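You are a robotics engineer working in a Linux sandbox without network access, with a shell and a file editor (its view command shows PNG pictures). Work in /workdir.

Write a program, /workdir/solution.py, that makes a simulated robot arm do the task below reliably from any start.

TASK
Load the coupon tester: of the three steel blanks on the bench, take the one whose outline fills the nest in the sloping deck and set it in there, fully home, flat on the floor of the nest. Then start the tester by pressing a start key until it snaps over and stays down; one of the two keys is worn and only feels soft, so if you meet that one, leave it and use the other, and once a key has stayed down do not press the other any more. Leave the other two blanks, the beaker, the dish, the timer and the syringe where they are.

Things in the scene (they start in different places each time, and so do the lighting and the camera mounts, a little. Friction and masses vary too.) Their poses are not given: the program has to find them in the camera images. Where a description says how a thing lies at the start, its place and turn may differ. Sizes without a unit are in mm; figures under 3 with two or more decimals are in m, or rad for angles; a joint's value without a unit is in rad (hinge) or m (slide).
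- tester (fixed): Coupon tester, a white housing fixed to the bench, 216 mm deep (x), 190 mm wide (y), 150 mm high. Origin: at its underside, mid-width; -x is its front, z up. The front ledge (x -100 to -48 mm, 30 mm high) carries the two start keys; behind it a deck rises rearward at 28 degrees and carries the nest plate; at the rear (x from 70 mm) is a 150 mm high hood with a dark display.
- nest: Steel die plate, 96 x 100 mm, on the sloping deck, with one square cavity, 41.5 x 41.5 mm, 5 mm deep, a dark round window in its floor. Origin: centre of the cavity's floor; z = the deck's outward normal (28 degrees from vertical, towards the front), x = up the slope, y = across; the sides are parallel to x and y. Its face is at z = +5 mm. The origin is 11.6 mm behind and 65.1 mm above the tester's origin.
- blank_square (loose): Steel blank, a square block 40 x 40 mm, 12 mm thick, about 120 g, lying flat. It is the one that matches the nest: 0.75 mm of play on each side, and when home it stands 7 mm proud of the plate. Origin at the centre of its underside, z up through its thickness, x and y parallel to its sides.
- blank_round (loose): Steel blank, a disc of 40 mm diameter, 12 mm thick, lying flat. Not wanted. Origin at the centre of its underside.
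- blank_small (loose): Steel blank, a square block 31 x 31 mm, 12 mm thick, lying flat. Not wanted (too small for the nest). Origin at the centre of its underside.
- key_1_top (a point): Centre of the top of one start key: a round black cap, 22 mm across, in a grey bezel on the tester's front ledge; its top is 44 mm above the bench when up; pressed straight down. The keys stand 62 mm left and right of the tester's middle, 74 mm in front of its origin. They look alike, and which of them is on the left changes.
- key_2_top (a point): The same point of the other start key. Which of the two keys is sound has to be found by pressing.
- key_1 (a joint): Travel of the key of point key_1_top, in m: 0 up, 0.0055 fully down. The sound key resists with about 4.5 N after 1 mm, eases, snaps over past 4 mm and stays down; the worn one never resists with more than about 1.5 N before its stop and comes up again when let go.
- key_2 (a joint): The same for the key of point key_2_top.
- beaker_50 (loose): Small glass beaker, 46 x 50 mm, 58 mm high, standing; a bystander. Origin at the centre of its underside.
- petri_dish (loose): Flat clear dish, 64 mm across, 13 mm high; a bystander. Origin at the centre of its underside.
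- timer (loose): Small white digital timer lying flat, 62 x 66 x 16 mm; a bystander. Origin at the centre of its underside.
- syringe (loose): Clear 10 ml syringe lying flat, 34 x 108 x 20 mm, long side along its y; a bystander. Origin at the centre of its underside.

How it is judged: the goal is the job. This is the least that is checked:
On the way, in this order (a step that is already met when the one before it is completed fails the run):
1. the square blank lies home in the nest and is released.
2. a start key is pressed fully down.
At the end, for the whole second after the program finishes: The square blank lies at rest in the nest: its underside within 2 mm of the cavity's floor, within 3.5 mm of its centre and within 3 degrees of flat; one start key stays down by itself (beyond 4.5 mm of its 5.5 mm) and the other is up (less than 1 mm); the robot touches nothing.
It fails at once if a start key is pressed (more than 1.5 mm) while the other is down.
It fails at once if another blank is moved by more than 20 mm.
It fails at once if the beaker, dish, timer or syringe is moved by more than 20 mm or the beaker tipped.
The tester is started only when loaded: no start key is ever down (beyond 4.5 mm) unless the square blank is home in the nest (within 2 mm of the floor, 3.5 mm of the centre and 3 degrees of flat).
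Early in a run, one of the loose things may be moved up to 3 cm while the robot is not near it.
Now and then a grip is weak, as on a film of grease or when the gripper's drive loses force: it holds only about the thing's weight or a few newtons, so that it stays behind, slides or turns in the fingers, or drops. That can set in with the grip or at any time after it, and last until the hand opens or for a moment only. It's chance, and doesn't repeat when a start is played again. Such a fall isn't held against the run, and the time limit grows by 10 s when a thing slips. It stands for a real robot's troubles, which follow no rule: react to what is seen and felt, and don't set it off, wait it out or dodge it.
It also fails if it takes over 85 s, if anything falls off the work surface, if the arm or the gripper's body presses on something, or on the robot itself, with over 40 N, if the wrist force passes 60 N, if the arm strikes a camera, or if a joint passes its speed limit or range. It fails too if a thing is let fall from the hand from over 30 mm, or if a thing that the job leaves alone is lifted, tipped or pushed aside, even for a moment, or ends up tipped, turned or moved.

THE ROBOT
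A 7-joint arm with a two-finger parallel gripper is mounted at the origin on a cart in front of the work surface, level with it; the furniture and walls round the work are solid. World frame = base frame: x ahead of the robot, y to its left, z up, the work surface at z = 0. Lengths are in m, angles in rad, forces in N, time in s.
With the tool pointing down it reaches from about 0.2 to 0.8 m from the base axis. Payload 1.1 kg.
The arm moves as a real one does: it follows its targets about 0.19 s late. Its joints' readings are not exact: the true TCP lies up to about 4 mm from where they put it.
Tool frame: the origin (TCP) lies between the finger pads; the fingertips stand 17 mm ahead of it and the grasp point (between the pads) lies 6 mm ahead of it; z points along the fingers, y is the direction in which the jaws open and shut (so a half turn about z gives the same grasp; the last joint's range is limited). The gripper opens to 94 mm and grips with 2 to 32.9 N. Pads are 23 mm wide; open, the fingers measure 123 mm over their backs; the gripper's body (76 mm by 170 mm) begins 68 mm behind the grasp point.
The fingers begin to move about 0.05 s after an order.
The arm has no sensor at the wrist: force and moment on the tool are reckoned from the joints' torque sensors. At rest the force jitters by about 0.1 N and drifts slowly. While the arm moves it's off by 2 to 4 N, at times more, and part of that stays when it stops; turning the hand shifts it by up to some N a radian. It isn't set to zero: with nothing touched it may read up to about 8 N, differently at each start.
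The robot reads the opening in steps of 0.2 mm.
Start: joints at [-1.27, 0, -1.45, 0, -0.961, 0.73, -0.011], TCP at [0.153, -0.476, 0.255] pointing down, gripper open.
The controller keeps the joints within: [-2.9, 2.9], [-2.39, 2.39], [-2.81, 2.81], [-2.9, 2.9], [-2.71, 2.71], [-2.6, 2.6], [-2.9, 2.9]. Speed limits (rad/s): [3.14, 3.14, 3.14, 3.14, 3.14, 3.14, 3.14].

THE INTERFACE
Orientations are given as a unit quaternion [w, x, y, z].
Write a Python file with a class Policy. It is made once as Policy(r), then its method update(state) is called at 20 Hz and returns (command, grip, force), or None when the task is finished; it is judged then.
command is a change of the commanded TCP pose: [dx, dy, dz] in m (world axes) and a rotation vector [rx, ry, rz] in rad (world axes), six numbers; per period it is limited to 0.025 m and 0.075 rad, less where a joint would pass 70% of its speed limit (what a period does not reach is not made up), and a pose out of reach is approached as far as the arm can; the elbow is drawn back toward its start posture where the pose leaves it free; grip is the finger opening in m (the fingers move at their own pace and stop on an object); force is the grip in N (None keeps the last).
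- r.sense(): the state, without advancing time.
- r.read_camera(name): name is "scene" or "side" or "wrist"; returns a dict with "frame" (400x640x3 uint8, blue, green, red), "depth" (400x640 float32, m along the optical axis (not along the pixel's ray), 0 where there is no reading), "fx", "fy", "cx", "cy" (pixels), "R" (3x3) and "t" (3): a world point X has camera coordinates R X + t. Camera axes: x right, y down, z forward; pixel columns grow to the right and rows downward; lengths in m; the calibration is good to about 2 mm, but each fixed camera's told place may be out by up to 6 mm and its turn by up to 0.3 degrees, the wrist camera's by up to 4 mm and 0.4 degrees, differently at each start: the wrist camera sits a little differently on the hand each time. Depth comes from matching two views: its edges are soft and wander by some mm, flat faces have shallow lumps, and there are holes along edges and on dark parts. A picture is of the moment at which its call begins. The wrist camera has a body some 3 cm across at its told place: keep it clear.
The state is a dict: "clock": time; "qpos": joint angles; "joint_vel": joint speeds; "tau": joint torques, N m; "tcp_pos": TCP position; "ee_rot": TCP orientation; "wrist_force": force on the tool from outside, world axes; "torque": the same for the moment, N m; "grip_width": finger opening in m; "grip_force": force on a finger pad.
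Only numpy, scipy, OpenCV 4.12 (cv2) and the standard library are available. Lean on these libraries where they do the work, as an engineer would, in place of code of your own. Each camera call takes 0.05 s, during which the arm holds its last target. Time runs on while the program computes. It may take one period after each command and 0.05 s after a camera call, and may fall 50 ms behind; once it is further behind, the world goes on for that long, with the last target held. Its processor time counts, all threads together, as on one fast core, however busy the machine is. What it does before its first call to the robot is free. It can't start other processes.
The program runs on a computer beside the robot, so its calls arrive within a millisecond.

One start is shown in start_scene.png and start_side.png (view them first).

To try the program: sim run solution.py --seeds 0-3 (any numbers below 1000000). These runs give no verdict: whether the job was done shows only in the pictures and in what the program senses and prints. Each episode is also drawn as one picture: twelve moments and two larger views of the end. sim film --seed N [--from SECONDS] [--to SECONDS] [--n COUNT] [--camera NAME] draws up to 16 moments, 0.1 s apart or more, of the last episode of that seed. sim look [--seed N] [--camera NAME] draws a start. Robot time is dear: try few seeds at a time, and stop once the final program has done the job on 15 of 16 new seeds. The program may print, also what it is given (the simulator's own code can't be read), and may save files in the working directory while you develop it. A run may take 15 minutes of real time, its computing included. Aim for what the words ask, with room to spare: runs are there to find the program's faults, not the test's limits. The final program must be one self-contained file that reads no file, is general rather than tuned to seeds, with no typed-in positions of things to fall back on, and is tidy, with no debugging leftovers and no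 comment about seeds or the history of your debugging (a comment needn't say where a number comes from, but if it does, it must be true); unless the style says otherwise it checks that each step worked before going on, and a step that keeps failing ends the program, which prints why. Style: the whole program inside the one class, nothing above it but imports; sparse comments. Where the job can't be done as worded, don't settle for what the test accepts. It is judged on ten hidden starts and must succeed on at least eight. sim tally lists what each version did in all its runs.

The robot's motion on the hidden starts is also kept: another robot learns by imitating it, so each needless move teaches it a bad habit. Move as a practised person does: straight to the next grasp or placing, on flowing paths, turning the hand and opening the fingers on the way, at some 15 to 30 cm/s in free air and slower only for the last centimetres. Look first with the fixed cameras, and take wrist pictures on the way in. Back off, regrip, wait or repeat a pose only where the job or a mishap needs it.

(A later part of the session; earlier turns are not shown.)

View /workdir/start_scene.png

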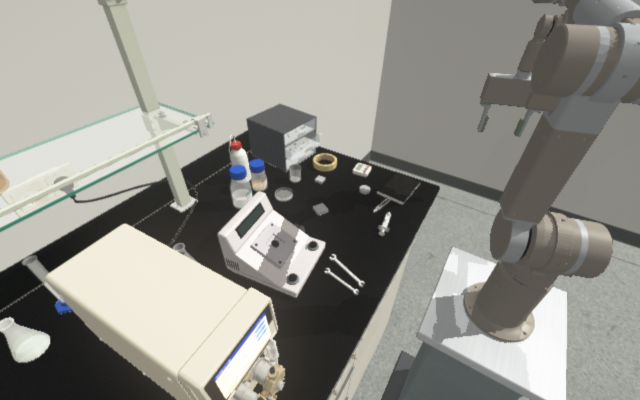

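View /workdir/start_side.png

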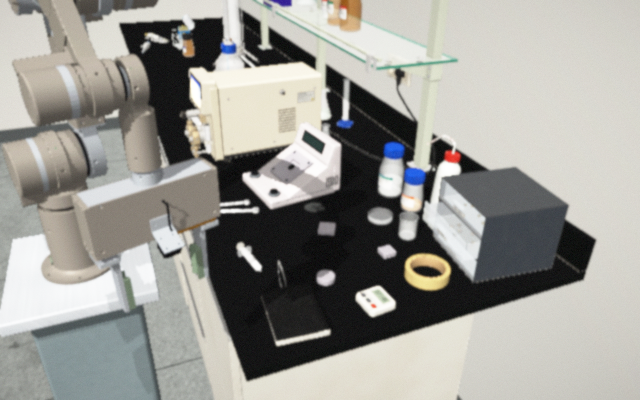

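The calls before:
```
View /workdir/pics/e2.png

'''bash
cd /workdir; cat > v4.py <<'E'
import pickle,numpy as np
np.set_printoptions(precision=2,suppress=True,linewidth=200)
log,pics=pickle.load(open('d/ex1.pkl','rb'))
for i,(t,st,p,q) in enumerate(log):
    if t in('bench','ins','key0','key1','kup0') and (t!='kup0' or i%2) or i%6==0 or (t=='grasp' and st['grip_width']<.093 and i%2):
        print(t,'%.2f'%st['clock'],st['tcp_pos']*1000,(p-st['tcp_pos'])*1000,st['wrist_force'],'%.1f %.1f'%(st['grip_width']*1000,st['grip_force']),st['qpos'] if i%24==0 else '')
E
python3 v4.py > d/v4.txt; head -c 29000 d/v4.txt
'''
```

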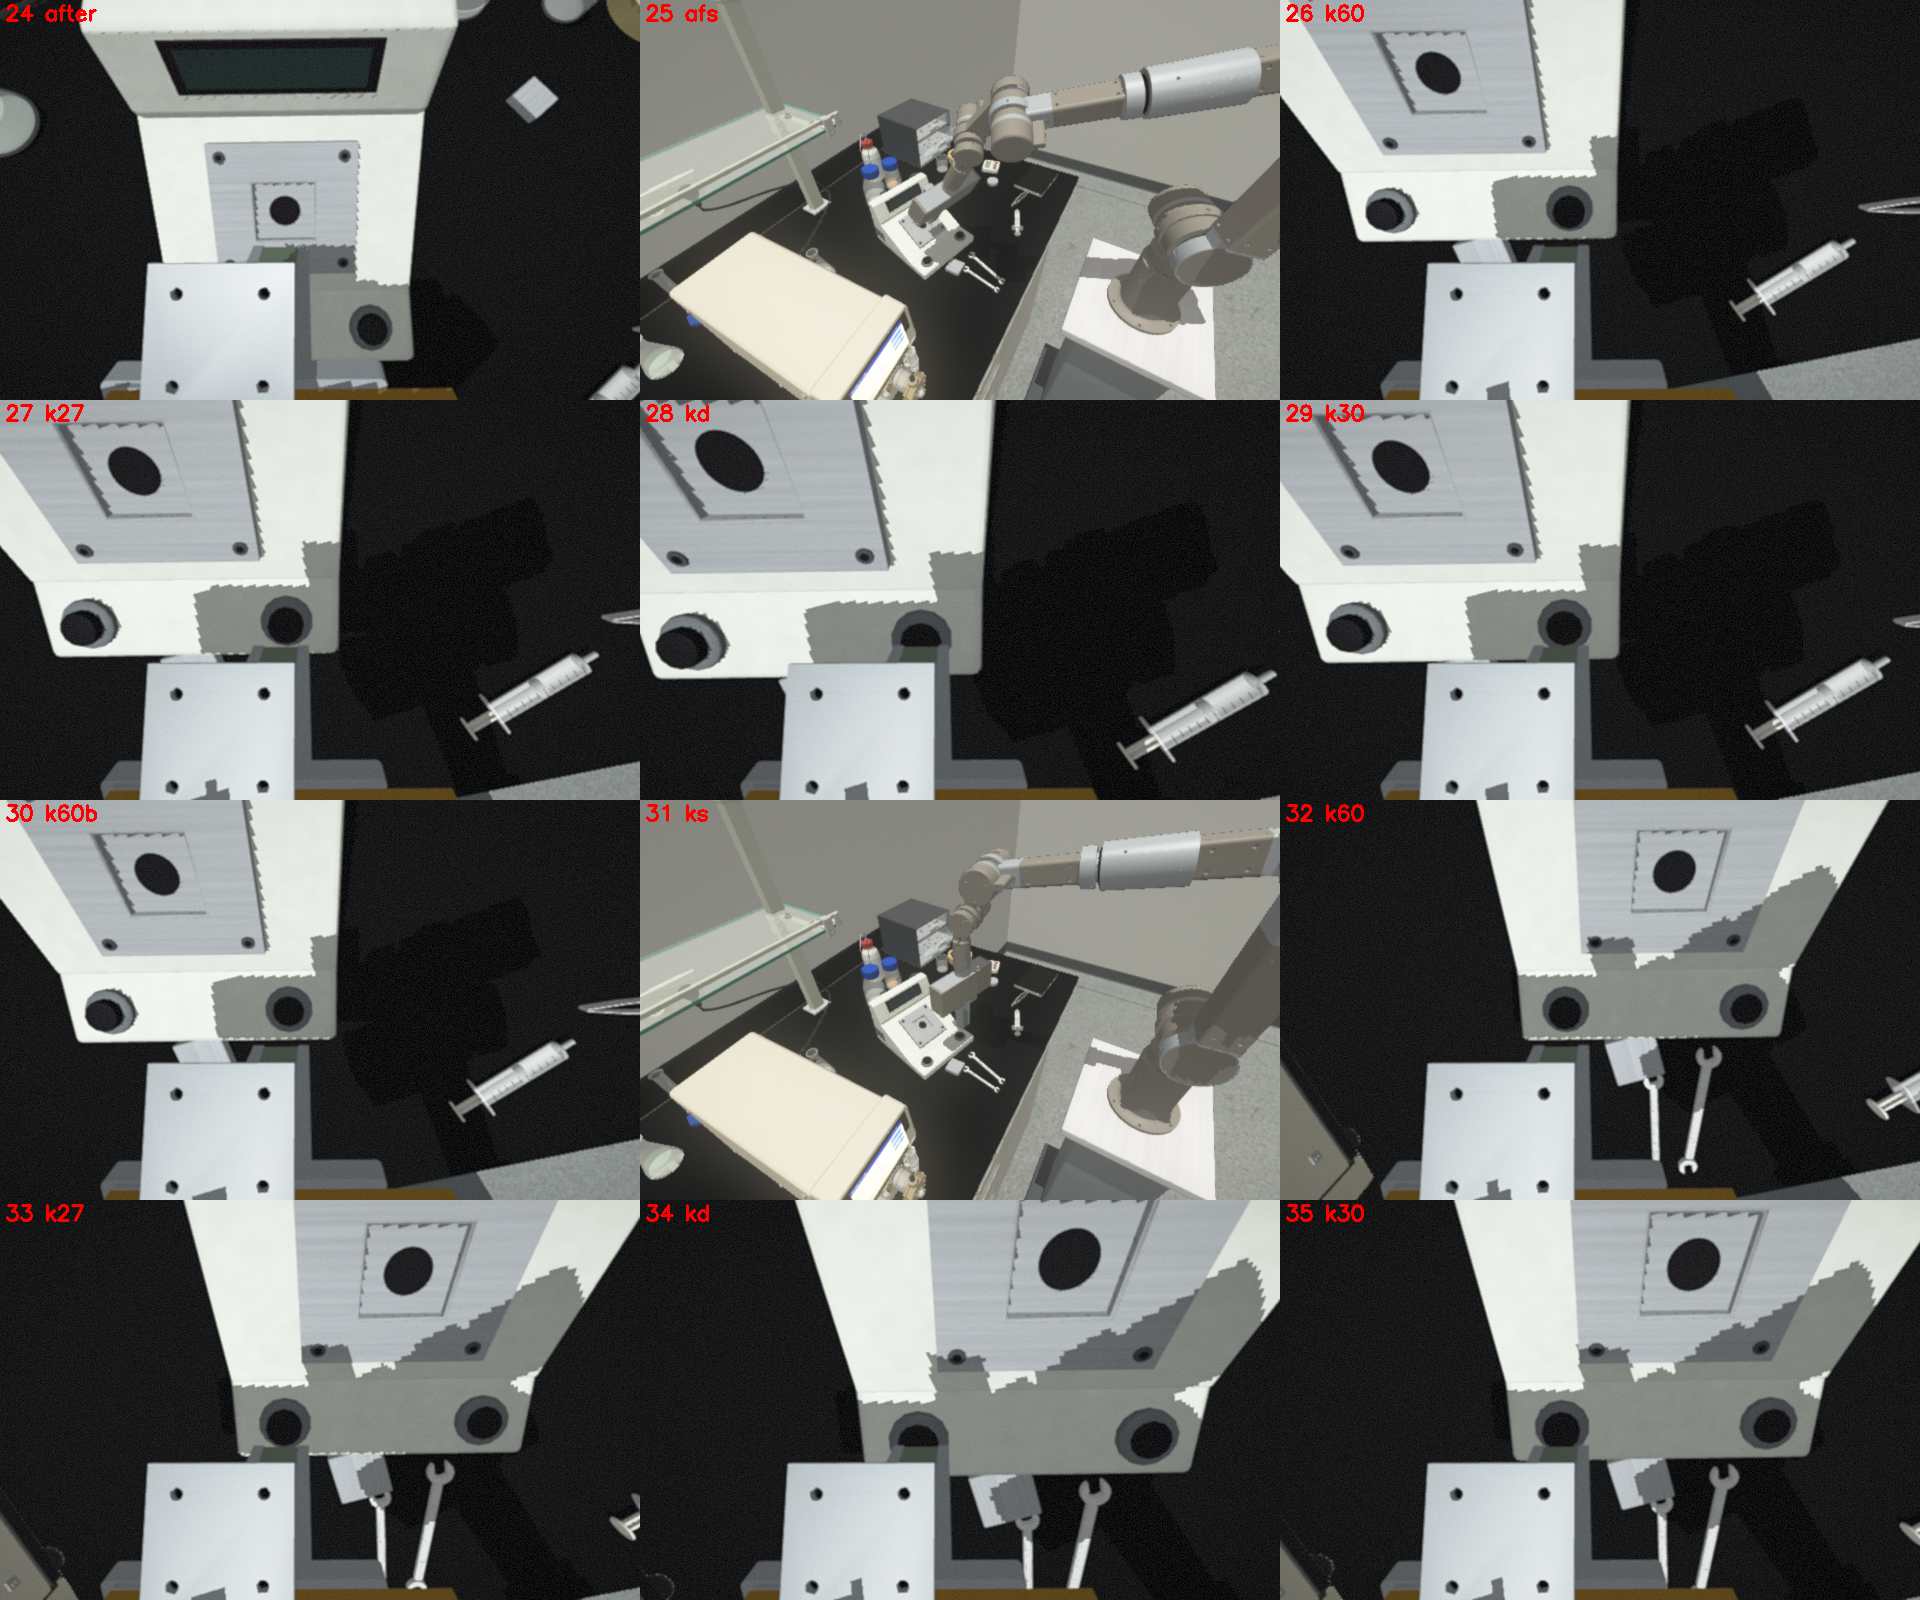

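```text
 0.00 [ 153.3  -475.49  254.69] [0. 0. 0.] [ 1.52  1.38 -2.22] 94.0 0.0 [-1.27  0.   -1.45  0.   -0.96  0.73 -0.01]
tob 0.30 [ 156.28 -473.9   254.55] [14.3  14.77 -6.18] [-1.37 -1.14 -1.8 ] 94.0 0.0 
tob 0.65 [ 192.31 -439.3   241.57] [23.19 22.68 -9.65] [-0.39  1.04 -1.2 ] 94.0 0.0 
tob 0.95 [ 240.67 -394.43  224.04] [ 37.03  36.69 -14.88] [-1.2   0.34 -2.02] 94.0 0.0 
tob 1.30 [ 307.55 -328.04  199.  ] [ 39.26  35.72 -15.13] [-2.17  0.79 -2.14] 94.0 0.0 [-0.83 -0.12 -1.68  0.   -0.98  0.6   0.18]
tob 1.60 [ 373.65 -266.83  179.12] [ 38.82  36.66 -19.28] [-1.11  1.53 -3.22] 94.0 0.0 
tob 1.95 [ 431.05 -206.26  151.65] [ 33.25  25.15 -10.78] [-1.6   1.71 -3.07] 94.0 0.0 
tob 2.30 [ 478.2  -163.33  135.08] [13.75  8.39 -4.33] [-3.01  1.88 -2.73] 94.0 0.0 
tob 2.60 [ 492.96 -153.38  130.98] [ 1.04  0.38 -0.98] [-1.83  0.68 -2.59] 94.0 0.0 [-0.31  0.1  -1.61  0.   -0.86  0.56  0.4 ]
tob 2.90 [ 494.06 -153.15  130.93] [-0.06  0.15 -0.93] [-2.19  0.41 -2.78] 94.0 0.0 
tob 3.25 [ 495.92 -153.65  129.19] [ -1.92   0.65 -19.19] [-2.46  1.15 -1.02] 94.0 0.0 
tob 3.55 [ 494.49 -153.62   98.73] [-0.49  0.62 -8.73] [-2.05  1.98 -2.11] 94.0 0.0 
tob 3.85 [ 494.33 -153.6    91.34] [-0.33  0.6  -1.34] [-1.8   1.13 -1.56] 94.0 0.0 [-0.31  0.14 -1.66 -0.   -0.83  0.52  0.4 ]
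tob 4.20 [ 494.3  -153.58   90.79] [-0.3   0.58 -7.27] [-2.01  2.34 -1.11] 94.0 0.0 
tob 4.50 [ 494.02 -153.49   73.15] [ -0.02   0.49 -12.31] [-1.23  0.68 -0.66] 94.0 0.0 
tob 4.80 [ 493.82 -153.42   61.03] [ 0.18  0.42 -1.03] [-1.93  1.74 -1.63] 94.0 0.0 
tob 5.15 [ 494.25 -153.57   61.06] [-0.25  0.57 -1.62] [-2.28  1.57 -1.97] 94.0 0.0 [-0.31  0.18 -1.69 -0.   -0.8   0.48  0.4 ]
tob 5.45 [ 494.18 -153.53   54.47] [ -0.18   0.53 -10.15] [-1.48  1.02 -0.63] 94.0 0.0 
tob 5.75 [ 493.59 -153.34   41.44] [ 0.41  0.34 -1.44] [-0.53  1.3  -0.91] 94.0 0.0 
tob 6.05 [ 494.16 -153.51   40.96] [-0.16  0.51 -0.96] [-1.25  1.73 -1.57] 94.0 0.0 
tob 6.40 [ 494.55 -153.65   39.79] [-0.55  0.65 -6.29] [-1.07  1.44 -1.  ] 94.0 0.0 [-0.31  0.2  -1.71 -0.   -0.78  0.45  0.4 ]
bench 6.70 [ 493.76 -153.38   29.86] [ 0.24  0.38 -3.26] [-0.78  2.81 -1.68] 94.0 0.0 
bench 6.75 [ 493.74 -153.38   28.81] [ 0.26  0.38 -2.61] [-1.62  2.42 -1.29] 94.0 0.0 
bench 6.80 [ 493.78 -153.4    28.09] [ 0.22  0.4  -2.29] [-2.67  2.26 -1.59] 94.0 0.0 
bench 6.85 [ 493.89 -153.42   27.6 ] [ 0.11  0.42 -2.2 ] [-2.04  2.28 -2.08] 94.0 0.0 
bench 6.90 [ 493.98 -153.45   27.2 ] [ 0.02  0.45 -2.2 ] [-2.22  2.35 -0.58] 94.0 0.0 
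bench 6.95 [ 494.07 -153.48   26.86] [-0.07  0.48 -2.26] [-2.44  2.19 -0.8 ] 94.0 0.0 
bench 7.00 [ 494.11 -153.49   26.48] [-0.11  0.49 -2.28] [-2.58  2.32 -1.58] 94.0 0.0 
bench 7.05 [ 494.13 -153.49   26.1 ] [-0.13  0.49 -2.3 ] [-2.38  1.58 -1.49] 94.0 0.0 
bench 7.10 [ 494.12 -153.51   25.69] [-0.12  0.51 -2.29] [-2.57  2.41 -1.21] 94.0 0.0 
bench 7.15 [ 494.1  -153.5    25.27] [-0.1   0.5  -2.27] [-2.47  2.03 -0.76] 94.0 0.0 
bench 7.20 [ 494.1  -153.5    24.86] [-0.1   0.5  -2.26] [-1.54  2.99 -1.15] 94.0 0.0 
bench 7.25 [ 494.1  -153.47   24.44] [-0.1   0.47 -2.24] [-1.16  2.11 -2.05] 94.0 0.0 
bench 7.30 [ 494.1  -153.49   24.05] [-0.1   0.49 -2.25] [-0.96  1.41 -1.7 ] 94.0 0.0 
bench 7.35 [ 494.08 -153.5    23.61] [-0.08  0.5  -2.21] [-1.14  1.37 -1.51] 94.0 0.0 
bench 7.40 [ 494.09 -153.49   23.22] [-0.09  0.49 -2.22] [-1.01  1.1  -1.39] 94.0 0.0 
bench 7.45 [ 494.07 -153.47   22.81] [-0.07  0.47 -2.21] [-0.62  0.46 -2.11] 94.0 0.0 
bench 7.50 [ 494.07 -153.49   22.4 ] [-0.07  0.49 -2.2 ] [-0.25  1.33 -1.33] 94.0 0.0 
bench 7.55 [ 494.07 -153.49   22.01] [-0.07  0.49 -2.21] [-0.34  2.04 -1.31] 94.0 0.0 
bench 7.60 [ 494.06 -153.48   21.59] [-0.06  0.48 -2.19] [ 0.08  1.97 -1.59] 94.0 0.0 [-0.31  0.23 -1.72 -0.   -0.76  0.43  0.4 ]
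bench 7.65 [ 494.06 -153.48   21.19] [-0.06  0.48 -2.19] [ 0.04  2.01 -1.52] 94.0 0.0 
bench 7.70 [ 494.05 -153.47   20.78] [-0.05  0.47 -2.18] [-0.14  2.35 -1.67] 94.0 0.0 
bench 7.75 [ 494.07 -153.47   20.41] [-0.07  0.47 -2.21] [-0.07  2.41 -1.98] 94.0 0.0 
bench 7.80 [ 494.07 -153.47   19.99] [-0.07  0.47 -2.19] [-0.16  2.67 -1.75] 94.0 0.0 
bench 7.85 [ 494.06 -153.47   19.58] [-0.06  0.47 -2.18] [-0.08  2.13 -1.25] 94.0 0.0 
bench 7.90 [ 494.07 -153.47   19.19] [-0.07  0.47 -2.19] [-0.17  2.3  -1.1 ] 94.0 0.0 
bench 7.95 [ 494.07 -153.47   18.8 ] [-0.07  0.47 -2.2 ] [-0.57  1.98 -1.36] 94.0 0.0 
bench 8.00 [ 494.07 -153.48   18.4 ] [-0.07  0.48 -2.2 ] [-0.86  1.81 -0.9 ] 94.0 0.0 
bench 8.05 [ 494.06 -153.48   17.99] [-0.06  0.48 -2.19] [-0.22  2.33 -1.  ] 94.0 0.0 
bench 8.10 [ 494.06 -153.48   17.58] [-0.06  0.48 -2.18] [-0.15  2.58 -0.95] 94.0 0.0 
bench 8.15 [ 494.07 -153.47   17.2 ] [-0.07  0.47 -2.2 ] [-0.61  2.2  -0.81] 94.0 0.0 
bench 8.20 [ 494.05 -153.48   16.78] [-0.05  0.48 -2.18] [-0.75  1.69 -0.73] 94.0 0.0 
bench 8.25 [ 494.06 -153.48   16.38] [-0.06  0.48 -2.18] [-1.62  1.19 -0.18] 94.0 0.1 
bench 8.30 [ 494.06 -153.48   16.33] [-0.06  0.48 -2.53] [-2.59  2.09  6.31] 94.0 3.4 
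bench 8.35 [ 494.06 -153.49   16.33] [-0.06  0.49 -2.53] [-2.94  2.01  7.1 ] 94.0 3.6 
bench 8.40 [ 494.06 -153.49   16.33] [-0.06  0.49 -2.53] [-3.28  2.15  9.08] 94.0 4.7 
bench 8.45 [ 494.05 -153.47   16.3 ] [-0.05  0.47 -2.5 ] [-3.8   2.56 10.09] 94.0 5.1 
bench 8.50 [ 494.08 -153.47   16.32] [-0.08  0.47 -2.52] [-4.01  2.62 10.25] 94.0 5.2 
bench 8.55 [ 494.06 -153.48   16.31] [-0.06  0.48 -2.51] [-4.28  2.59 10.38] 94.0 5.3 
bench 8.60 [ 494.06 -153.47   16.3 ] [-0.06  0.47 -2.5 ] [-4.18  2.54 10.54] 94.0 5.4 
bench 8.65 [ 494.06 -153.48   16.32] [-0.06  0.48 -2.52] [-4.15  2.46 10.44] 94.0 5.4 
bench 8.70 [ 494.06 -153.49   16.31] [-0.06  0.49 -2.51] [-4.14  2.58 10.5 ] 94.0 5.4 
bench 8.75 [ 494.06 -153.49   16.32] [-0.06  0.49 -2.52] [-4.27  2.53 10.42] 94.0 5.4 
bench 8.80 [ 494.09 -153.49   16.33] [-0.09  0.49 -2.53] [-4.17  2.5  10.56] 94.0 5.4 [-0.31  0.24 -1.72 -0.   -0.75  0.43  0.4 ]
grasp 9.15 [ 494.08 -153.49   16.33] [-0.08  0.49  3.65] [-4.28  2.48 10.55] 94.0 5.4 
grasp 9.45 [ 492.56 -153.     16.68] [1.44 0.   6.66] [-1.61  1.12 -2.06] 94.0 0.0 
grasp 9.75 [ 491.84 -152.77   21.02] [ 2.16 -0.23  2.31] [-1.47  0.02 -4.03] 94.0 0.0 
grasp 10.05 [ 493.82 -153.41   23.74] [ 0.18  0.41 -0.41] [-2.84  0.97 -3.17] 81.4 0.0 
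grasp 10.10 [ 493.88 -153.42   23.85] [ 0.12  0.42 -0.51] [-2.46  1.23 -2.69] 71.9 0.0 [-0.31  0.23 -1.72 -0.   -0.76  0.44  0.4 ]
grasp 10.15 [ 493.92 -153.44   23.91] [ 0.08  0.44 -0.57] [-2.01  1.48 -2.82] 62.0 0.0 
grasp 10.25 [ 493.99 -153.47   24.04] [ 0.01  0.47 -0.71] [-2.26  1.81 -2.82] 41.6 0.1 
grasp 10.35 [ 493.99 -153.46   24.03] [ 0.01  0.46 -0.69] [-1.74  0.99 -3.11] 39.4 29.9 
grasp 10.40 [ 494.01 -153.46   24.03] [-0.01  0.46 -0.7 ] [-1.77  1.04 -3.09] 39.4 29.9 
grasp 10.45 [ 494.   -153.45   24.03] [ 0.    0.45 -0.69] [-1.75  1.07 -3.14] 39.4 29.9 
grasp 10.55 [ 493.99 -153.45   24.03] [ 0.01  0.45 -0.7 ] [-1.7   1.13 -3.1 ] 39.4 29.9 
grasp 10.65 [ 493.99 -153.45   24.02] [ 0.01  0.45 -0.69] [-1.7   1.11 -3.02] 39.4 29.9 
grasp 10.70 [ 493.99 -153.47   24.04] [ 0.01  0.47 -0.71] [-1.65  1.09 -3.11] 39.4 29.9 
grasp 10.75 [ 493.99 -153.48   24.04] [ 0.01  0.48 -0.7 ] [-1.91  1.14 -3.11] 39.4 29.9 
grasp 10.85 [ 493.99 -153.46   24.02] [ 0.01  0.46 -0.69] [-1.77  1.1  -3.08] 39.4 29.9 
grasp 10.95 [ 494.   -153.46   24.04] [ 0.    0.46 -0.71] [-1.77  1.09 -3.05] 39.4 29.9 
grasp 11.00 [ 493.99 -153.46   24.04] [ 0.01  0.46 -0.7 ] [-1.62  1.11 -3.18] 39.4 29.9 
grasp 11.05 [ 494.   -153.46   24.03] [ 0.    0.46 -0.69] [-1.75  1.08 -3.06] 39.4 29.9 
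lift 11.35 [ 493.14 -153.19   28.11] [ 0.86  0.19 17.64] [-2.59  2.62 -6.37] 39.4 29.9 [-0.31  0.22 -1.71 -0.   -0.77  0.44  0.4 ]
lift 11.65 [ 494.43 -153.61   69.34] [-0.43  0.61 28.24] [-0.78  1.18 -5.43] 39.4 29.9 
lift 11.95 [ 494.95 -153.79  113.51] [-0.95  0.79  6.49] [-0.28  1.41 -5.46] 39.4 29.9 
lift 12.25 [ 493.83 -152.99  120.01] [ 0.17 -0.01 -0.01] [-1.03  1.72 -5.48] 39.4 29.9 
ton 12.60 [ 496.45 -150.21  123.95] [-0.87 14.6  -1.18] [-1.38  0.55 -4.69] 39.4 29.9 [-0.3   0.11 -1.62 -0.   -0.85  0.55  0.4 ]
ton 12.95 [ 498.33 -110.93  128.8 ] [ 2.25 30.34  2.74] [-1.18 -1.82 -4.38] 39.4 29.9 
ton 13.30 [502.97 -39.76 139.63] [ 4.21 31.66  3.46] [-2.54  0.28 -4.89] 39.4 29.9 
ton 13.60 [508.4   21.1  149.09] [ 5.05 39.8   4.99] [-2.38 -1.04 -4.87] 39.4 29.9 
ton 13.95 [513.55  82.75 158.69] [ 3.94 22.69  2.49] [-3.95 -0.38 -4.93] 39.4 29.9 [ 0.32 -0.23 -1.94 -0.27 -0.8   0.27  0.71]
ton 14.30 [517.01 111.06 163.17] [ 1.08  0.94 -0.94] [-3.45 -1.31 -6.03] 39.4 29.9 
ton 14.60 [518.06 111.49 163.68] [ 0.03  0.5  -1.45] [-3.35 -1.8  -6.24] 39.4 29.9 
ton 15.05 [520.24 112.75 163.1 ] [  4.69  -2.46 -14.12] [-4.01 -1.75 -4.06] 39.4 29.9 
ton 15.35 [528.5  111.44 141.3 ] [ 3.26 -2.85 -5.57] [-3.06  0.48 -5.55] 39.4 29.9 [ 0.4  -0.18 -1.97 -0.34 -0.75  0.23  0.77]
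ton 15.65 [531.66 108.46 136.69] [ 0.1   0.12 -0.95] [-2.22  0.63 -5.36] 39.4 29.9 
ton 16.00 [532.01 108.2  136.58] [ 1.72 -0.11 -4.66] [-2.9   1.42 -4.98] 39.4 29.9 
ton 16.30 [537.56 107.02 126.64] [ 3.05 -0.65 -8.06] [-3.53 -0.02 -4.6 ] 39.4 29.9 
ton 16.60 [540.55 105.75 118.66] [ 0.32  0.56 -0.58] [-2.09  1.12 -4.59] 39.4 29.9 [ 0.37 -0.13 -1.97 -0.35 -0.71  0.21  0.78]
ton 16.95 [540.82 105.86 118.78] [ 0.31  0.39 -1.2 ] [-2.72  0.92 -5.32] 39.4 29.9 
ton 17.25 [543.83 105.17 113.14] [ 4.18 -0.64 -8.91] [-3.87 -0.03 -4.74] 39.4 29.9 
ton 17.55 [548.55 103.23 100.7 ] [ 1.43  0.81 -0.28] [-3.63 -0.52 -5.75] 39.4 29.9 
ton 17.85 [549.29 103.34 100.33] [0.69 0.71 0.09] [-4.72  0.82 -6.22] 39.4 29.9 [ 0.36 -0.08 -1.97 -0.36 -0.69  0.19  0.78]
ins 18.00 [549.29 103.33 100.32] [ 0.87  0.67 -0.26] [-4.44  0.77 -5.81] 39.4 29.9 
ins 18.05 [549.31 103.35 100.32] [ 1.04  0.61 -0.61] [-4.34  0.74 -5.8 ] 39.4 29.9 
ins 18.10 [549.41 103.42 100.38] [ 1.11  0.48 -1.02] [-4.43  0.53 -5.58] 39.4 29.9 
ins 18.15 [549.49 103.52 100.09] [ 1.22  0.35 -1.08] [-3.64  0.7  -5.77] 39.4 29.9 
ins 18.20 [549.52 103.56  99.63] [ 1.37  0.25 -0.97] [-4.28  0.09 -6.03] 39.4 29.9 
ins 18.25 [549.56 103.66  99.14] [ 1.51  0.11 -0.84] [-4.32 -0.21 -5.51] 39.4 29.9 
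ins 18.30 [549.65 103.76  98.69] [ 1.6  -0.04 -0.74] [-2.81 -0.28 -5.07] 39.4 29.9 
ins 18.35 [549.89 103.43  98.3 ] [ 1.55  0.25 -0.71] [-3.38 -0.95 -5.53] 39.4 29.9 
ins 18.40 [550.13 102.97  97.97] [ 1.49  0.67 -0.73] [-2.97 -0.68 -4.73] 39.4 29.9 
ins 18.45 [550.31 102.75  97.59] [ 1.49  0.84 -0.7 ] [-3.15 -0.47 -3.85] 39.4 29.9 
ins 18.50 [550.59 102.69  97.41] [ 1.39  0.85 -0.88] [-3.14 -0.37 -3.55] 39.4 29.9 
ins 18.55 [551.14 102.82  97.49] [ 1.03  0.67 -1.31] [-3.08  0.29 -3.81] 39.4 29.9 
ins 18.60 [551.63 102.99  97.52] [ 0.72  0.46 -1.69] [-3.07 -0.25 -4.48] 39.4 29.9 
ins 18.65 [551.92 103.05  97.33] [ 0.61  0.36 -1.86] [-3.61  0.55 -4.93] 39.4 29.9 
ins 18.70 [552.11 103.08  97.04] [ 0.6   0.28 -1.92] [-3.7   0.18 -5.16] 39.4 29.9 
ins 18.75 [552.27 103.08  96.69] [ 0.63  0.24 -1.92] [-4.28  0.21 -5.45] 39.4 29.9 
ins 18.80 [552.43 103.06  96.32] [ 0.64  0.21 -1.9 ] [-3.97  0.67 -5.22] 39.4 29.9 
ins 18.85 [552.7  102.87  96.05] [ 0.56  0.35 -1.99] [-3.33 -0.15 -5.06] 39.4 29.9 
ins 18.90 [552.93 102.79  95.73] [ 0.51  0.39 -2.02] [-2.44 -0.45 -5.14] 39.4 29.9 
ins 18.95 [553.11 102.78  95.39] [ 0.51  0.35 -2.03] [-2.3  -0.71 -5.18] 39.4 29.9 
ins 19.00 [553.29 102.79  95.04] [ 0.51  0.3  -2.04] [-2.91 -0.87 -4.9 ] 39.4 29.9 
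ins 19.05 [553.44 102.77  94.65] [ 0.55  0.27 -2.01] [-1.82 -0.79 -4.96] 39.4 29.9 
ins 19.10 [553.61 102.78  94.3 ] [ 0.56  0.22 -2.01] [-2.19 -0.1  -4.37] 39.4 29.9 [ 0.36 -0.06 -1.97 -0.36 -0.68  0.18  0.78]
ins 19.15 [553.77 102.79  93.93] [ 0.59  0.16 -1.99] [-2.14  0.   -4.74] 39.4 29.9 
ins 19.20 [553.94 102.77  93.57] [ 0.59  0.14 -1.98] [-3.02  0.81 -4.61] 39.4 29.9 
ins 19.25 [554.1  102.77  93.2 ] [ 0.62  0.1  -1.97] [-2.63  1.15 -4.4 ] 39.4 29.9 
ins 19.30 [554.35 102.58  92.91] [ 0.54  0.24 -2.02] [-3.51  0.85 -5.06] 39.4 29.9 
ins 19.35 [554.6  102.42  92.6 ] [ 0.48  0.35 -2.07] [-4.07  0.24 -5.43] 39.4 29.9 
ins 19.40 [554.77 102.4   92.24] [ 0.49  0.33 -2.07] [-4.02 -0.1  -5.39] 39.4 29.9 
ins 19.45 [554.94 102.37  91.89] [ 0.5   0.31 -2.07] [-3.25  0.39 -4.93] 39.4 29.9 
ins 19.50 [555.11 102.35  91.51] [ 0.52  0.28 -2.04] [-3.05  0.74 -4.76] 39.4 29.9 
ins 19.55 [555.29 102.32  91.16] [ 0.52  0.27 -2.04] [-2.52  1.24 -4.24] 39.4 29.9 
ins 19.60 [555.48 102.28  90.81] [ 0.52  0.26 -2.05] [-2.15  1.57 -4.16] 39.4 29.9 
ins 19.65 [555.65 102.24  90.45] [ 0.52  0.26 -2.04] [-2.57  1.68 -3.22] 39.4 29.9 
ins 19.70 [555.82 102.2   90.09] [ 0.54  0.25 -2.03] [-2.81  0.94 -3.31] 39.4 29.9 
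ins 19.75 [556.01 102.17  89.75] [ 0.53  0.24 -2.05] [-2.9   1.22 -3.48] 39.4 29.9 
ins 19.80 [556.2  102.11  89.4 ] [ 0.52  0.25 -2.05] [-2.73  1.03 -3.42] 39.4 29.9 
ins 19.85 [556.37 102.08  89.04] [ 0.53  0.24 -2.04] [-3.21  0.63 -3.89] 39.4 29.9 
ins 19.90 [556.56 102.04  88.68] [ 0.53  0.23 -2.03] [-2.99  0.85 -3.76] 39.4 29.9 
ins 19.95 [556.73 101.98  88.32] [ 0.54  0.25 -2.03] [-3.46  0.65 -3.61] 39.4 29.9 
ins 20.00 [556.91 101.96  87.96] [ 0.54  0.22 -2.03] [-3.16  1.2  -3.4 ] 39.4 29.9 
ins 20.05 [557.09 101.91  87.61] [ 0.54  0.23 -2.02] [-3.24  1.43 -3.5 ] 39.4 29.9 
ins 20.10 [557.28 101.86  87.27] [ 0.53  0.23 -2.04] [-3.4   1.56 -3.  ] 39.4 29.9 
ins 20.15 [557.43 101.82  87.17] [ 0.56  0.22 -2.29] [-7.55  2.11  2.21] 39.4 29.9 
ins 20.20 [557.67 101.89  87.27] [ 0.51  0.11 -2.75] [-7.88  2.01  2.54] 39.4 29.9 
ins 20.25 [557.81 101.89  87.29] [ 0.55  0.07 -3.12] [-10.87   2.09   5.43] 39.4 29.9 
ins 20.30 [557.98 101.91  87.32] [ 0.38  0.04 -3.15] [-12.22   1.96   7.41] 39.4 29.9 [ 0.35 -0.04 -1.96 -0.36 -0.67  0.17  0.79]
ins 20.35 [558.17 101.95  87.39] [ 0.19  0.   -3.21] [-13.43   1.55   8.77] 39.4 29.9 
ins 20.40 [558.38 102.    87.46] [-0.02 -0.05 -3.29] [-13.49   0.93   9.56] 39.4 29.9 
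ins 20.45 [558.61 102.08  87.55] [-0.25 -0.13 -3.38] [-12.91   1.05   8.73] 39.4 29.9 
ins 20.50 [558.65 102.08  87.54] [-0.29 -0.13 -3.37] [-13.07   1.23   9.13] 39.4 29.9 
ins 20.55 [558.66 102.09  87.56] [-0.3  -0.13 -3.39] [-13.41   1.17   9.26] 39.4 29.9 
ins 20.60 [558.65 102.09  87.54] [-0.29 -0.13 -3.37] [-13.35   1.18   9.43] 39.4 29.9 
ins 20.65 [558.66 102.1   87.56] [-0.3  -0.15 -3.39] [-13.39   1.3    9.43] 39.4 29.9 
ins 20.70 [558.65 102.09  87.54] [-0.29 -0.14 -3.37] [-13.42   1.3    9.35] 39.4 29.9 
ins 20.75 [558.65 102.08  87.54] [-0.29 -0.13 -3.37] [-13.36   1.23   9.51] 39.4 29.9 
ins 20.80 [558.66 102.09  87.55] [-0.3  -0.14 -3.38] [-13.38   1.23   9.41] 39.4 29.9 
rel 20.95 [559.78 102.53  87.62] [-1.42 -0.58 -3.45] [-2.8   0.66 -4.14] 43.7 0.0 
rel 21.25 [560.32 102.12  86.64] [-1.96 -0.17 -2.47] [-3.22  0.41 -2.93] 60.0 0.0 
rel 21.60 [560.33 102.12  86.64] [-2.48 -0.04 -1.48] [-3.08  0.67 -3.03] 60.0 0.0 [ 0.35 -0.04 -1.96 -0.36 -0.66  0.17  0.79]
rel 21.90 [553.95  97.77  93.69] [-11.01   8.03  20.38] [-1.39  0.43 -6.12] 60.0 0.0 
rel 22.20 [540.01 105.35 125.24] [-3.7   2.1   1.66] [-2.21  0.6  -6.51] 55.6 0.0 
rel 22.50 [536.41 106.9  127.19] [-0.1   0.55 -0.28] [-0.7   0.51 -4.92] 2.7 0.0 
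rel 22.80 [536.24 106.96 127.1 ] [ 0.08  0.49 -0.19] [-0.57  0.35 -5.15] 0.5 0.0 [ 0.38 -0.15 -1.97 -0.35 -0.73  0.22  0.78]
tok 23.20 [534.51 107.87 126.74] [-3.49 -4.2  -1.67] [-2.84  0.67 -3.75] 0.5 0.0 
tok 23.50 [519.45 101.26 123.1 ] [ -9.72 -12.75  -5.42] [-1.56  0.79 -4.25] 0.5 0.0 
tok 23.80 [495.9   84.24 114.9 ] [-10.98 -13.41  -5.83] [-2.05  1.01 -3.74] 0.5 0.0 
tok 24.10 [475.15  68.58 107.67] [-4.49 -7.92 -3.55] [-1.37  2.06 -1.74] 0.5 0.0 [ 0.15 -0.02 -1.79 -0.02 -0.86  0.46  0.39]
tok 24.40 [470.29  60.62 104.92] [ 0.01 -0.22 -0.92] [-2.09  0.72 -1.38] 0.5 0.0 
tok 24.75 [471.3   60.19 101.34] [ -1.     0.21 -18.72] [-4.86  1.51 -1.6 ] 0.5 0.0 
key0 25.05 [470.11  59.97  75.61] [ 0.19  0.43 -5.01] [-3.46  0.46 -1.37] 0.5 0.0 
key0 25.10 [469.95  59.95  73.7 ] [ 0.35  0.45 -3.5 ] [-3.4   0.93 -1.83] 0.5 0.0 
key0 25.15 [470.07  59.97  72.68] [ 0.23  0.43 -2.88] [-2.64  1.04 -1.97] 0.5 0.0 
key0 25.20 [470.32  59.99  72.13] [-0.02  0.41 -2.73] [-3.74  1.03 -2.09] 0.5 0.0 
key0 25.25 [470.5   60.01  71.71] [-0.2   0.39 -2.71] [-3.52  0.01 -1.56] 0.5 0.0 
key0 25.30 [470.6   60.03  71.3 ] [-0.3   0.37 -2.7 ] [-3.93  0.79 -1.39] 0.5 0.0 
key0 25.35 [470.61  60.04  70.86] [-0.31  0.36 -2.66] [-3.61  1.06 -1.69] 0.5 0.0 
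key0 25.40 [470.57  60.03  70.39] [-0.27  0.37 -2.59] [-2.37  0.   -1.08] 0.5 0.0 [ 0.12  0.05 -1.8  -0.   -0.84  0.45  0.36]
key0 25.45 [470.54  60.03  69.92] [-0.24  0.37 -2.52] [-2.61  0.7  -1.1 ] 0.5 0.0 
key0 25.50 [470.51  60.02  69.45] [-0.21  0.38 -2.45] [-3.28  0.65 -0.3 ] 0.5 0.0 
key0 25.55 [470.47  60.02  68.99] [-0.17  0.38 -2.39] [-3.67  0.03 -0.14] 0.5 0.0 
key0 25.60 [470.46  60.02  68.54] [-0.16  0.38 -2.34] [-2.78  0.   -0.53] 0.5 0.0 
key0 25.65 [470.44  60.01  68.1 ] [-0.14  0.39 -2.3 ] [-2.81  0.26 -0.46] 0.5 0.0 
key0 25.70 [470.41  60.01  67.66] [-0.11  0.39 -2.26] [-3.08 -0.14  0.29] 0.5 0.0 
key0 25.75 [470.41  60.02  67.26] [-0.11  0.38 -2.26] [-3.28  0.34  0.52] 0.5 0.0 
key0 25.80 [470.4   60.    66.82] [-0.1   0.4  -2.22] [-3.37  0.38  0.25] 0.5 0.0 
key0 25.85 [470.4   60.    66.42] [-0.1   0.4  -2.22] [-3.6   0.36 -0.11] 0.5 0.0 
key0 25.90 [470.41  60.    66.02] [-0.11  0.4  -2.22] [-3.37  0.33 -0.53] 0.5 0.0 
key0 25.95 [470.39  60.01  65.62] [-0.09  0.39 -2.22] [-2.86 -0.15  0.39] 0.5 0.0 
key0 26.00 [470.39  60.01  65.2 ] [-0.09  0.39 -2.2 ] [-2.89  0.37  0.89] 0.5 0.0 
key0 26.05 [470.4  60.   64.8] [-0.1  0.4 -2.2] [-2.9   0.63  0.93] 0.5 0.0 
key0 26.10 [470.4   60.01  64.4 ] [-0.1   0.39 -2.2 ] [-2.74  0.3   0.64] 0.5 0.0 
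key0 26.15 [470.4   60.01  64.  ] [-0.1   0.39 -2.2 ] [-2.99 -0.25 -0.28] 0.5 0.0 
key0 26.20 [470.4   60.01  63.6 ] [-0.1   0.39 -2.2 ] [-3.36 -0.55 -0.67] 0.5 0.0 
key0 26.25 [470.39  60.    63.19] [-0.09  0.4  -2.19] [-3.26 -0.19 -0.85] 0.5 0.0 
key0 26.30 [470.4  60.   62.8] [-0.1  0.4 -2.2] [-3.27 -0.03 -1.98] 0.5 0.0 
key0 26.35 [470.39  60.01  62.39] [-0.09  0.39 -2.19] [-3.34 -0.25 -1.62] 0.5 0.0 
key0 26.40 [470.41  60.02  61.99] [-0.11  0.38 -2.19] [-4.24 -0.29 -1.36] 0.5 0.0 
key0 26.45 [470.39  60.01  61.58] [-0.09  0.39 -2.18] [-3.75 -0.59 -1.16] 0.5 0.0 
key0 26.50 [470.39  60.01  61.19] [-0.09  0.39 -2.19] [-4.31 -0.45 -0.68] 0.5 0.0 
key0 26.55 [470.38  60.01  60.78] [-0.08  0.39 -2.18] [-3.94 -0.27 -1.27] 0.5 0.0 
key0 26.60 [470.41  60.01  60.42] [-0.11  0.39 -2.22] [-4.29 -0.89 -0.03] 0.5 0.8 [ 0.12  0.06 -1.81 -0.   -0.83  0.44  0.36]
key0 26.65 [470.44  60.    60.23] [-0.14  0.4  -2.43] [-4.66 -0.77  0.82] 0.5 1.3 
key0 26.70 [470.42  60.02  60.01] [-0.12  0.38 -2.61] [-5.12 -0.46  1.7 ] 0.5 1.7 
key0 26.75 [470.43  60.    59.75] [-0.13  0.4  -2.75] [-4.6  -1.01  2.39] 0.5 2.0 
key0 26.80 [470.42  60.01  59.41] [-0.12  0.39 -2.81] [-4.62 -0.97  3.25] 0.5 2.3 
key0 26.85 [470.41  60.    58.99] [-0.11  0.4  -2.79] [-5.53 -1.21  3.19] 0.5 2.3 
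key0 26.90 [470.4   60.02  58.51] [-0.1   0.38 -2.71] [-5.26 -1.08  2.9 ] 0.5 2.1 
key0 26.95 [470.38  60.01  57.91] [-0.08  0.39 -2.51] [-4.91  0.08  1.57] 0.5 1.6 
key0 27.00 [470.4   60.02  57.25] [-0.1   0.38 -2.25] [-4.32  0.87  0.87] 0.5 0.8 
key0 27.05 [470.41  60.01  56.51] [-0.11  0.39 -1.91] [-2.58  0.41 -1.88] 0.5 0.0 
key0 27.10 [470.42  60.    55.89] [-0.12  0.4  -1.69] [-1.91  0.45 -1.92] 0.5 0.0 
key0 27.15 [470.28  59.99  55.41] [ 0.02  0.41 -1.61] [-2.2   0.17 -1.67] 0.5 0.0 
key0 27.20 [470.26  59.98  55.07] [ 0.04  0.42 -1.67] [-2.7   0.8  -1.37] 0.5 0.0 
key0 27.25 [470.28  59.98  54.86] [ 0.02  0.42 -1.86] [-2.69  0.98  0.67] 0.5 1.2 
key0 27.30 [470.29  60.    54.8 ] [ 0.01  0.4  -2.2 ] [-3.04  0.8   2.12] 0.5 2.0 
key0 27.35 [470.3   60.    54.75] [-0.    0.4  -2.55] [-3.6   0.63  3.63] 0.5 2.8 
key0 27.40 [470.3   59.98  54.7 ] [-0.    0.42 -2.9 ] [-3.96  0.72  5.94] 0.5 3.8 
key0 27.45 [470.32  60.    54.67] [-0.02  0.4  -3.27] [-4.69  0.66  8.21] 0.5 4.8 
key0 27.50 [470.34  59.99  54.62] [-0.04  0.41 -3.62] [-5.78  0.8  10.5 ] 0.5 6.0 
key0 27.55 [470.33  60.01  54.58] [-0.03  0.39 -3.58] [-6.28  0.73 12.41] 0.5 6.9 
key0 27.60 [470.33  59.98  54.56] [-0.03  0.42 -3.56] [-6.43  0.77 13.94] 0.5 7.6 
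key0 27.65 [470.35  59.99  54.55] [-0.05  0.41 -3.55] [-7.31  0.69 14.77] 0.5 8.1 
key0 27.70 [470.35  60.    54.54] [-0.05  0.4  -3.54] [-7.31  0.63 14.94] 0.5 8.2 
key0 27.75 [470.36  60.    54.56] [-0.06  0.4  -3.56] [-7.41  0.64 15.03] 0.5 8.2 
key0 27.80 [470.35  60.    54.54] [-0.05  0.4  -3.54] [-7.41  0.68 15.12] 0.5 8.3 [ 0.12  0.07 -1.82 -0.   -0.82  0.43  0.36]
key0 27.85 [470.37  60.    54.56] [-0.07  0.4  -3.56] [-7.55  0.72 15.11] 0.5 8.3 
key0 27.90 [470.34  60.01  54.54] [-0.04  0.39 -3.54] [-7.52  0.65 15.16] 0.5 8.3 
kup0 28.00 [470.34  60.    54.53] [-0.04  0.4  -3.46] [-7.49  0.7  15.14] 0.5 8.3 
kup0 28.10 [470.35  59.99  54.54] [-0.05  0.41 -2.89] [-7.41  0.66 15.2 ] 0.5 8.3 
kup0 28.15 [470.34  60.    54.53] [-0.04  0.4  -2.42] [-7.39  0.62 14.95] 0.5 8.3 
kup0 28.20 [470.35  60.01  54.55] [-0.05  0.39 -1.84] [-7.5   0.69 15.  ] 0.5 8.3 
kup0 28.30 [470.35  60.    54.54] [-0.05  0.4  -0.37] [-7.47  0.79 15.14] 0.5 8.3 
kup0 28.40 [470.34  60.    54.54] [-0.04  0.4   1.43] [-7.47  0.71 15.14] 0.5 8.3 
kup0 28.45 [470.35  59.99  54.55] [-0.05  0.41  2.41] [-7.49  0.79 15.14] 0.5 8.3 
kup0 28.50 [470.34  60.    54.54] [-0.04  0.4   3.47] [-7.43  0.58 15.09] 0.5 8.3 
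kup0 28.60 [470.31  60.    54.57] [-0.01  0.4   5.64] [-4.87  1.05 13.43] 0.5 7.5 
kup0 28.70 [470.25  59.98  54.67] [0.05 0.42 7.83] [-2.08  1.52  7.54] 0.5 4.6 
kup0 28.75 [470.21  59.98  54.81] [0.09 0.42 8.83] [-0.92  1.76  1.84] 0.5 1.7 
kup0 28.80 [469.83  59.94  54.94] [0.47 0.46 9.84] [-1.12  1.94 -1.47] 0.5 0.3 
kup0 28.90 [466.59  59.57  56.24] [ 3.71  0.83 10.75] [-2.45 -0.37 -2.41] 0.5 0.0 
kup0 29.00 [467.61  59.67  60.77] [2.69 0.73 8.26] [-2.88 -0.03 -3.73] 0.5 0.0 
kup0 29.05 [468.55  59.8   63.32] [1.75 0.6  6.65] [-3.31  0.3  -5.16] 0.5 0.0 [ 0.12  0.05 -1.81 -0.   -0.83  0.45  0.36]
kup0 29.10 [469.27  59.88  65.57] [1.03 0.52 5.25] [-3.41 -1.15 -3.88] 0.5 0.0 
kup0 29.20 [469.98  59.96  68.98] [0.32 0.44 3.32] [-3.44  0.26 -4.44] 0.5 0.0 
kup0 29.30 [470.22  59.98  71.29] [0.08 0.42 2.06] [-2.93  0.14 -5.08] 0.5 0.0 
kup0 29.35 [470.29  59.99  72.19] [0.01 0.41 1.52] [-3.32  0.5  -3.66] 0.5 0.0 
kup0 29.40 [470.33  59.99  72.94] [-0.03  0.41  0.98] [-3.3   0.35 -5.15] 0.5 0.0 
kup0 29.55 [470.41  60.01  74.33] [-0.11  0.39  0.96] [-3.92  0.78 -4.86] 0.5 0.0 
kup0 29.65 [470.17  59.98  75.11] [0.13 0.42 8.38] [-2.82  0.2  -6.06] 0.5 0.0 
kup0 29.70 [469.85  59.95  76.49] [ 0.45  0.45 12.51] [-1.82  0.12 -6.02] 0.5 0.0 
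kup0 29.75 [469.67  59.92  79.13] [ 0.63  0.48 15.38] [-3.22  0.99 -4.67] 0.5 0.0 
kup0 29.85 [470.04  59.96  87.86] [ 0.26  0.44 14.85] [-2.7   0.39 -4.53] 0.5 0.0 
kup0 29.95 [470.93  60.06  97.65] [-0.63  0.34  6.35] [-3.02  0.83 -3.48] 0.5 0.0 
kup0 30.00 [471.27  60.12 101.21] [-0.97  0.28  2.79] [-2.81  0.65 -4.37] 0.5 0.0 
kup0 30.05 [471.39  60.12 103.39] [-1.09  0.28  0.61] [-2.26 -0.75 -4.28] 0.5 0.0 
kup0 30.15 [470.83  60.06 104.62] [-0.53  0.34 -0.62] [-2.36  0.58 -3.59] 0.5 0.0 
tok 30.48 [470.17  59.97 104.62] [ 1.51  5.99 -0.62] [-1.96  0.69 -4.19] 0.5 0.0 [ 0.12  0.01 -1.76 -0.   -0.87  0.5   0.36]
tok 30.77 [475.    75.3  107.74] [ 5.38 25.64 -3.74] [-2.73 -1.56 -2.57] 0.5 0.0 
tok 31.07 [485.4  119.69 105.12] [ 6.32 26.83 -1.12] [-4.81 -0.61 -2.76] 0.5 0.0 
tok 31.38 [495.61 161.77 104.73] [ 3.75 15.47 -0.73] [-4.18 -0.51 -3.14] 0.5 0.0 
tok 31.68 [499.67 178.91 104.72] [ 0.33  0.89 -0.72] [-3.05 -1.42 -2.79] 0.5 0.0 [ 0.33  0.16 -1.6  -0.   -0.82  0.55  0.58]
tok 32.02 [501.08 179.8  103.21] [ -1.08  -0.   -15.71] [-3.37  0.05 -1.07] 0.5 0.0 
key1 32.38 [500.3  179.53  75.63] [-0.3   0.27 -5.03] [-2.66  0.65 -0.25] 0.5 0.0 
key1 32.42 [500.04 179.45  73.69] [-0.04  0.35 -3.49] [-2.3   0.75 -2.68] 0.5 0.0 
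key1 32.48 [500.09 179.46  72.69] [-0.09  0.34 -2.89] [-3.29 -0.02 -2.32] 0.5 0.0 
key1 32.52 [500.26 179.51  72.14] [-0.26  0.29 -2.74] [-3.44 -0.24 -1.84] 0.5 0.0 
key1 32.58 [500.39 179.57  71.75] [-0.39  0.23 -2.75] [-3.01 -0.61 -1.75] 0.5 0.0 
key1 32.62 [500.44 179.59  71.37] [-0.44  0.21 -2.77] [-3.44 -1.14 -0.96] 0.5 0.0 
key1 32.67 [500.41 179.58  70.92] [-0.41  0.22 -2.72] [-3.39 -0.93 -0.6 ] 0.5 0.0 
key1 32.73 [500.36 179.55  70.44] [-0.36  0.25 -2.64] [-3.1   0.16 -0.14] 0.5 0.0 
key1 32.77 [500.3  179.53  69.97] [-0.3   0.27 -2.57] [-3.49 -0.07  0.5 ] 0.5 0.0 
key1 32.83 [500.25 179.51  69.48] [-0.25  0.29 -2.48] [-4.19  0.09  0.05] 0.5 0.0 
key1 32.88 [500.2 179.5  69. ] [-0.2  0.3 -2.4] [-4.85  0.12 -0.26] 0.5 0.0 
key1 32.92 [500.16 179.49  68.54] [-0.16  0.31 -2.34] [-4.74 -0.06 -0.11] 0.5 0.0 
key1 32.98 [500.14 179.49  68.11] [-0.14  0.31 -2.31] [-4.27  0.23  0.46] 0.5 0.0 [ 0.34  0.21 -1.64 -0.   -0.79  0.5   0.58]
key1 33.02 [500.13 179.48  67.68] [-0.13  0.32 -2.28] [-4.    0.87 -0.07] 0.5 0.0 
key1 33.08 [500.12 179.46  67.25] [-0.12  0.34 -2.25] [-3.52  0.71  0.34] 0.5 0.0 
key1 33.12 [500.11 179.46  66.83] [-0.11  0.34 -2.23] [-3.79  1.09 -0.  ] 0.5 0.0 
key1 33.17 [500.1  179.45  66.41] [-0.1   0.35 -2.21] [-2.94  0.67  0.01] 0.5 0.0 
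key1 33.23 [500.1  179.46  66.02] [-0.1   0.34 -2.22] [-2.95  0.4  -0.39] 0.5 0.0 
key1 33.27 [500.09 179.47  65.61] [-0.09  0.33 -2.21] [-2.53  0.55 -0.8 ] 0.5 0.0 
key1 33.33 [500.1  179.46  65.21] [-0.1   0.34 -2.21] [-2.03  1.02 -0.6 ] 0.5 0.0 
key1 33.38 [500.08 179.46  64.79] [-0.08  0.34 -2.19] [-2.02  1.54 -0.18] 0.5 0.0 
key1 33.42 [500.08 179.46  64.41] [-0.08  0.34 -2.21] [-2.34  0.74 -0.25] 0.5 0.0 
key1 33.48 [500.07 179.45  63.99] [-0.07  0.35 -2.19] [-2.96  1.14 -0.84] 0.5 0.0 
key1 33.52 [500.08 179.47  63.59] [-0.08  0.33 -2.19] [-3.28  1.43 -1.22] 0.5 0.0 
key1 33.58 [500.07 179.46  63.18] [-0.07  0.34 -2.18] [-3.26  0.9  -1.73] 0.5 0.0 
key1 33.62 [500.08 179.44  62.78] [-0.08  0.36 -2.18] [-3.08  1.17 -1.72] 0.5 0.0 
key1 33.67 [500.07 179.46  62.4 ] [-0.07  0.34 -2.2 ] [-2.79  0.86 -1.68] 0.5 0.0 
key1 33.73 [500.09 179.46  61.99] [-0.09  0.34 -2.19] [-3.08  1.16 -1.14] 0.5 0.0 
key1 33.77 [500.08 179.46  61.6 ] [-0.08  0.34 -2.2 ] [-3.09  1.13 -1.25] 0.5 0.0 
key1 33.83 [500.08 179.45  61.2 ] [-0.08  0.35 -2.2 ] [-2.74  0.74 -0.82] 0.5 0.0 
key1 33.88 [500.09 179.45  60.79] [-0.09  0.35 -2.19] [-3.06  0.34 -0.09] 0.5 0.0 
key1 33.92 [500.06 179.45  60.37] [-0.06  0.35 -2.17] [-3.47 -0.18 -0.01] 0.5 0.0 
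key1 33.98 [500.07 179.45  60.02] [-0.07  0.35 -2.22] [-3.49 -0.42 -0.78] 0.5 0.2 
key1 34.02 [500.1  179.46  59.66] [-0.1   0.34 -2.26] [-3.71 -0.3  -0.34] 0.5 0.2 
key1 34.08 [500.09 179.47  59.28] [-0.09  0.33 -2.28] [-3.72  0.4  -0.26] 0.5 0.3 
key1 34.12 [500.08 179.46  58.89] [-0.08  0.34 -2.29] [-3.52  0.16  0.12] 0.5 0.3 
key1 34.17 [500.09 179.47  58.51] [-0.09  0.33 -2.31] [-3.28  0.52  0.32] 0.5 0.4 [ 0.34  0.22 -1.65 -0.   -0.78  0.49  0.58]
key1 34.23 [500.07 179.46  58.08] [-0.07  0.34 -2.28] [-3.73  0.01 -0.36] 0.5 0.4 
key1 34.27 [500.08 179.46  57.69] [-0.08  0.34 -2.29] [-3.14  0.37  0.22] 0.5 0.4 
key1 34.33 [500.08 179.46  57.27] [-0.08  0.34 -2.27] [-3.11  0.21 -0.21] 0.5 0.5 
key1 34.38 [500.09 179.46  56.88] [-0.09  0.34 -2.28] [-2.1  -0.31 -0.12] 0.5 0.5 
key1 34.42 [500.09 179.47  56.48] [-0.09  0.33 -2.28] [-2.45 -0.85  0.24] 0.5 0.6 
key1 34.48 [500.09 179.47  56.08] [-0.09  0.33 -2.28] [-3.15 -0.28  0.7 ] 0.5 0.6 
key1 34.52 [500.08 179.46  55.68] [-0.08  0.34 -2.28] [-3.09 -0.03  1.5 ] 0.5 0.6 
key1 34.58 [500.09 179.47  55.28] [-0.09  0.33 -2.28] [-3.19 -0.15  1.48] 0.5 0.7 
key1 34.62 [500.09 179.46  54.89] [-0.09  0.34 -2.29] [-3.02  0.47  1.33] 0.5 0.7 
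key1 34.67 [500.1  179.5   54.66] [-0.1   0.3  -2.46] [-4.    0.1   6.11] 0.5 2.6 
key1 34.73 [500.07 179.58  54.61] [-0.07  0.22 -2.81] [-3.39 -2.51  7.06] 0.5 3.3 
key1 34.77 [500.1  179.59  54.61] [-0.1   0.21 -3.21] [-3.74 -2.92  8.65] 0.5 4.0 
key1 34.83 [500.1  179.59  54.56] [-0.1   0.21 -3.56] [-4.3  -3.32 10.42] 0.5 4.9 
key1 34.88 [500.1  179.59  54.53] [-0.1   0.21 -3.53] [-4.71 -3.29 12.12] 0.5 5.7 
key1 34.92 [500.11 179.59  54.5 ] [-0.11  0.21 -3.5 ] [-5.29 -3.9  13.56] 0.5 6.5 
key1 34.98 [500.12 179.59  54.49] [-0.12  0.21 -3.49] [-5.47 -3.8  13.95] 0.5 6.8 
key1 35.02 [500.11 179.59  54.49] [-0.11  0.21 -3.49] [-5.47 -3.69 14.16] 0.5 6.9 
key1 35.08 [500.12 179.59  54.48] [-0.12  0.21 -3.48] [-5.65 -3.8  14.3 ] 0.5 7.0 
key1 35.12 [500.12 179.59  54.47] [-0.12  0.21 -3.47] [-6.01 -3.86 14.4 ] 0.5 7.1 
key1 35.17 [500.11 179.61  54.48] [-0.11  0.19 -3.48] [-5.97 -3.9  14.47] 0.5 7.2 
key1 35.23 [500.13 179.6   54.49] [-0.13  0.2  -3.49] [-5.95 -3.86 14.5 ] 0.5 7.2 
kup1 35.42 [500.13 179.59  54.47] [-0.13  0.21 -2.83] [-6.07 -4.02 14.55] 0.5 7.2 [ 0.34  0.22 -1.65 -0.   -0.78  0.49  0.58]
kup1 35.73 [500.13 179.6   54.48] [-0.13  0.2   1.48] [-5.86 -3.88 14.54] 0.5 7.2 
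kup1 36.02 [500.04 179.57  54.52] [-0.04  0.23  7.98] [-1.78 -2.87 12.7 ] 0.5 5.9 
kup1 36.33 [497.14 178.69  59.96] [2.86 1.11 9.08] [-3.31  0.73 -4.34] 0.5 0.1 
kup1 36.62 [499.64 179.56  71.  ] [0.36 0.24 2.35] [-4.56  0.84 -4.34] 0.5 0.0 [ 0.34  0.2  -1.64 -0.   -0.8   0.51  0.58]
ku
```

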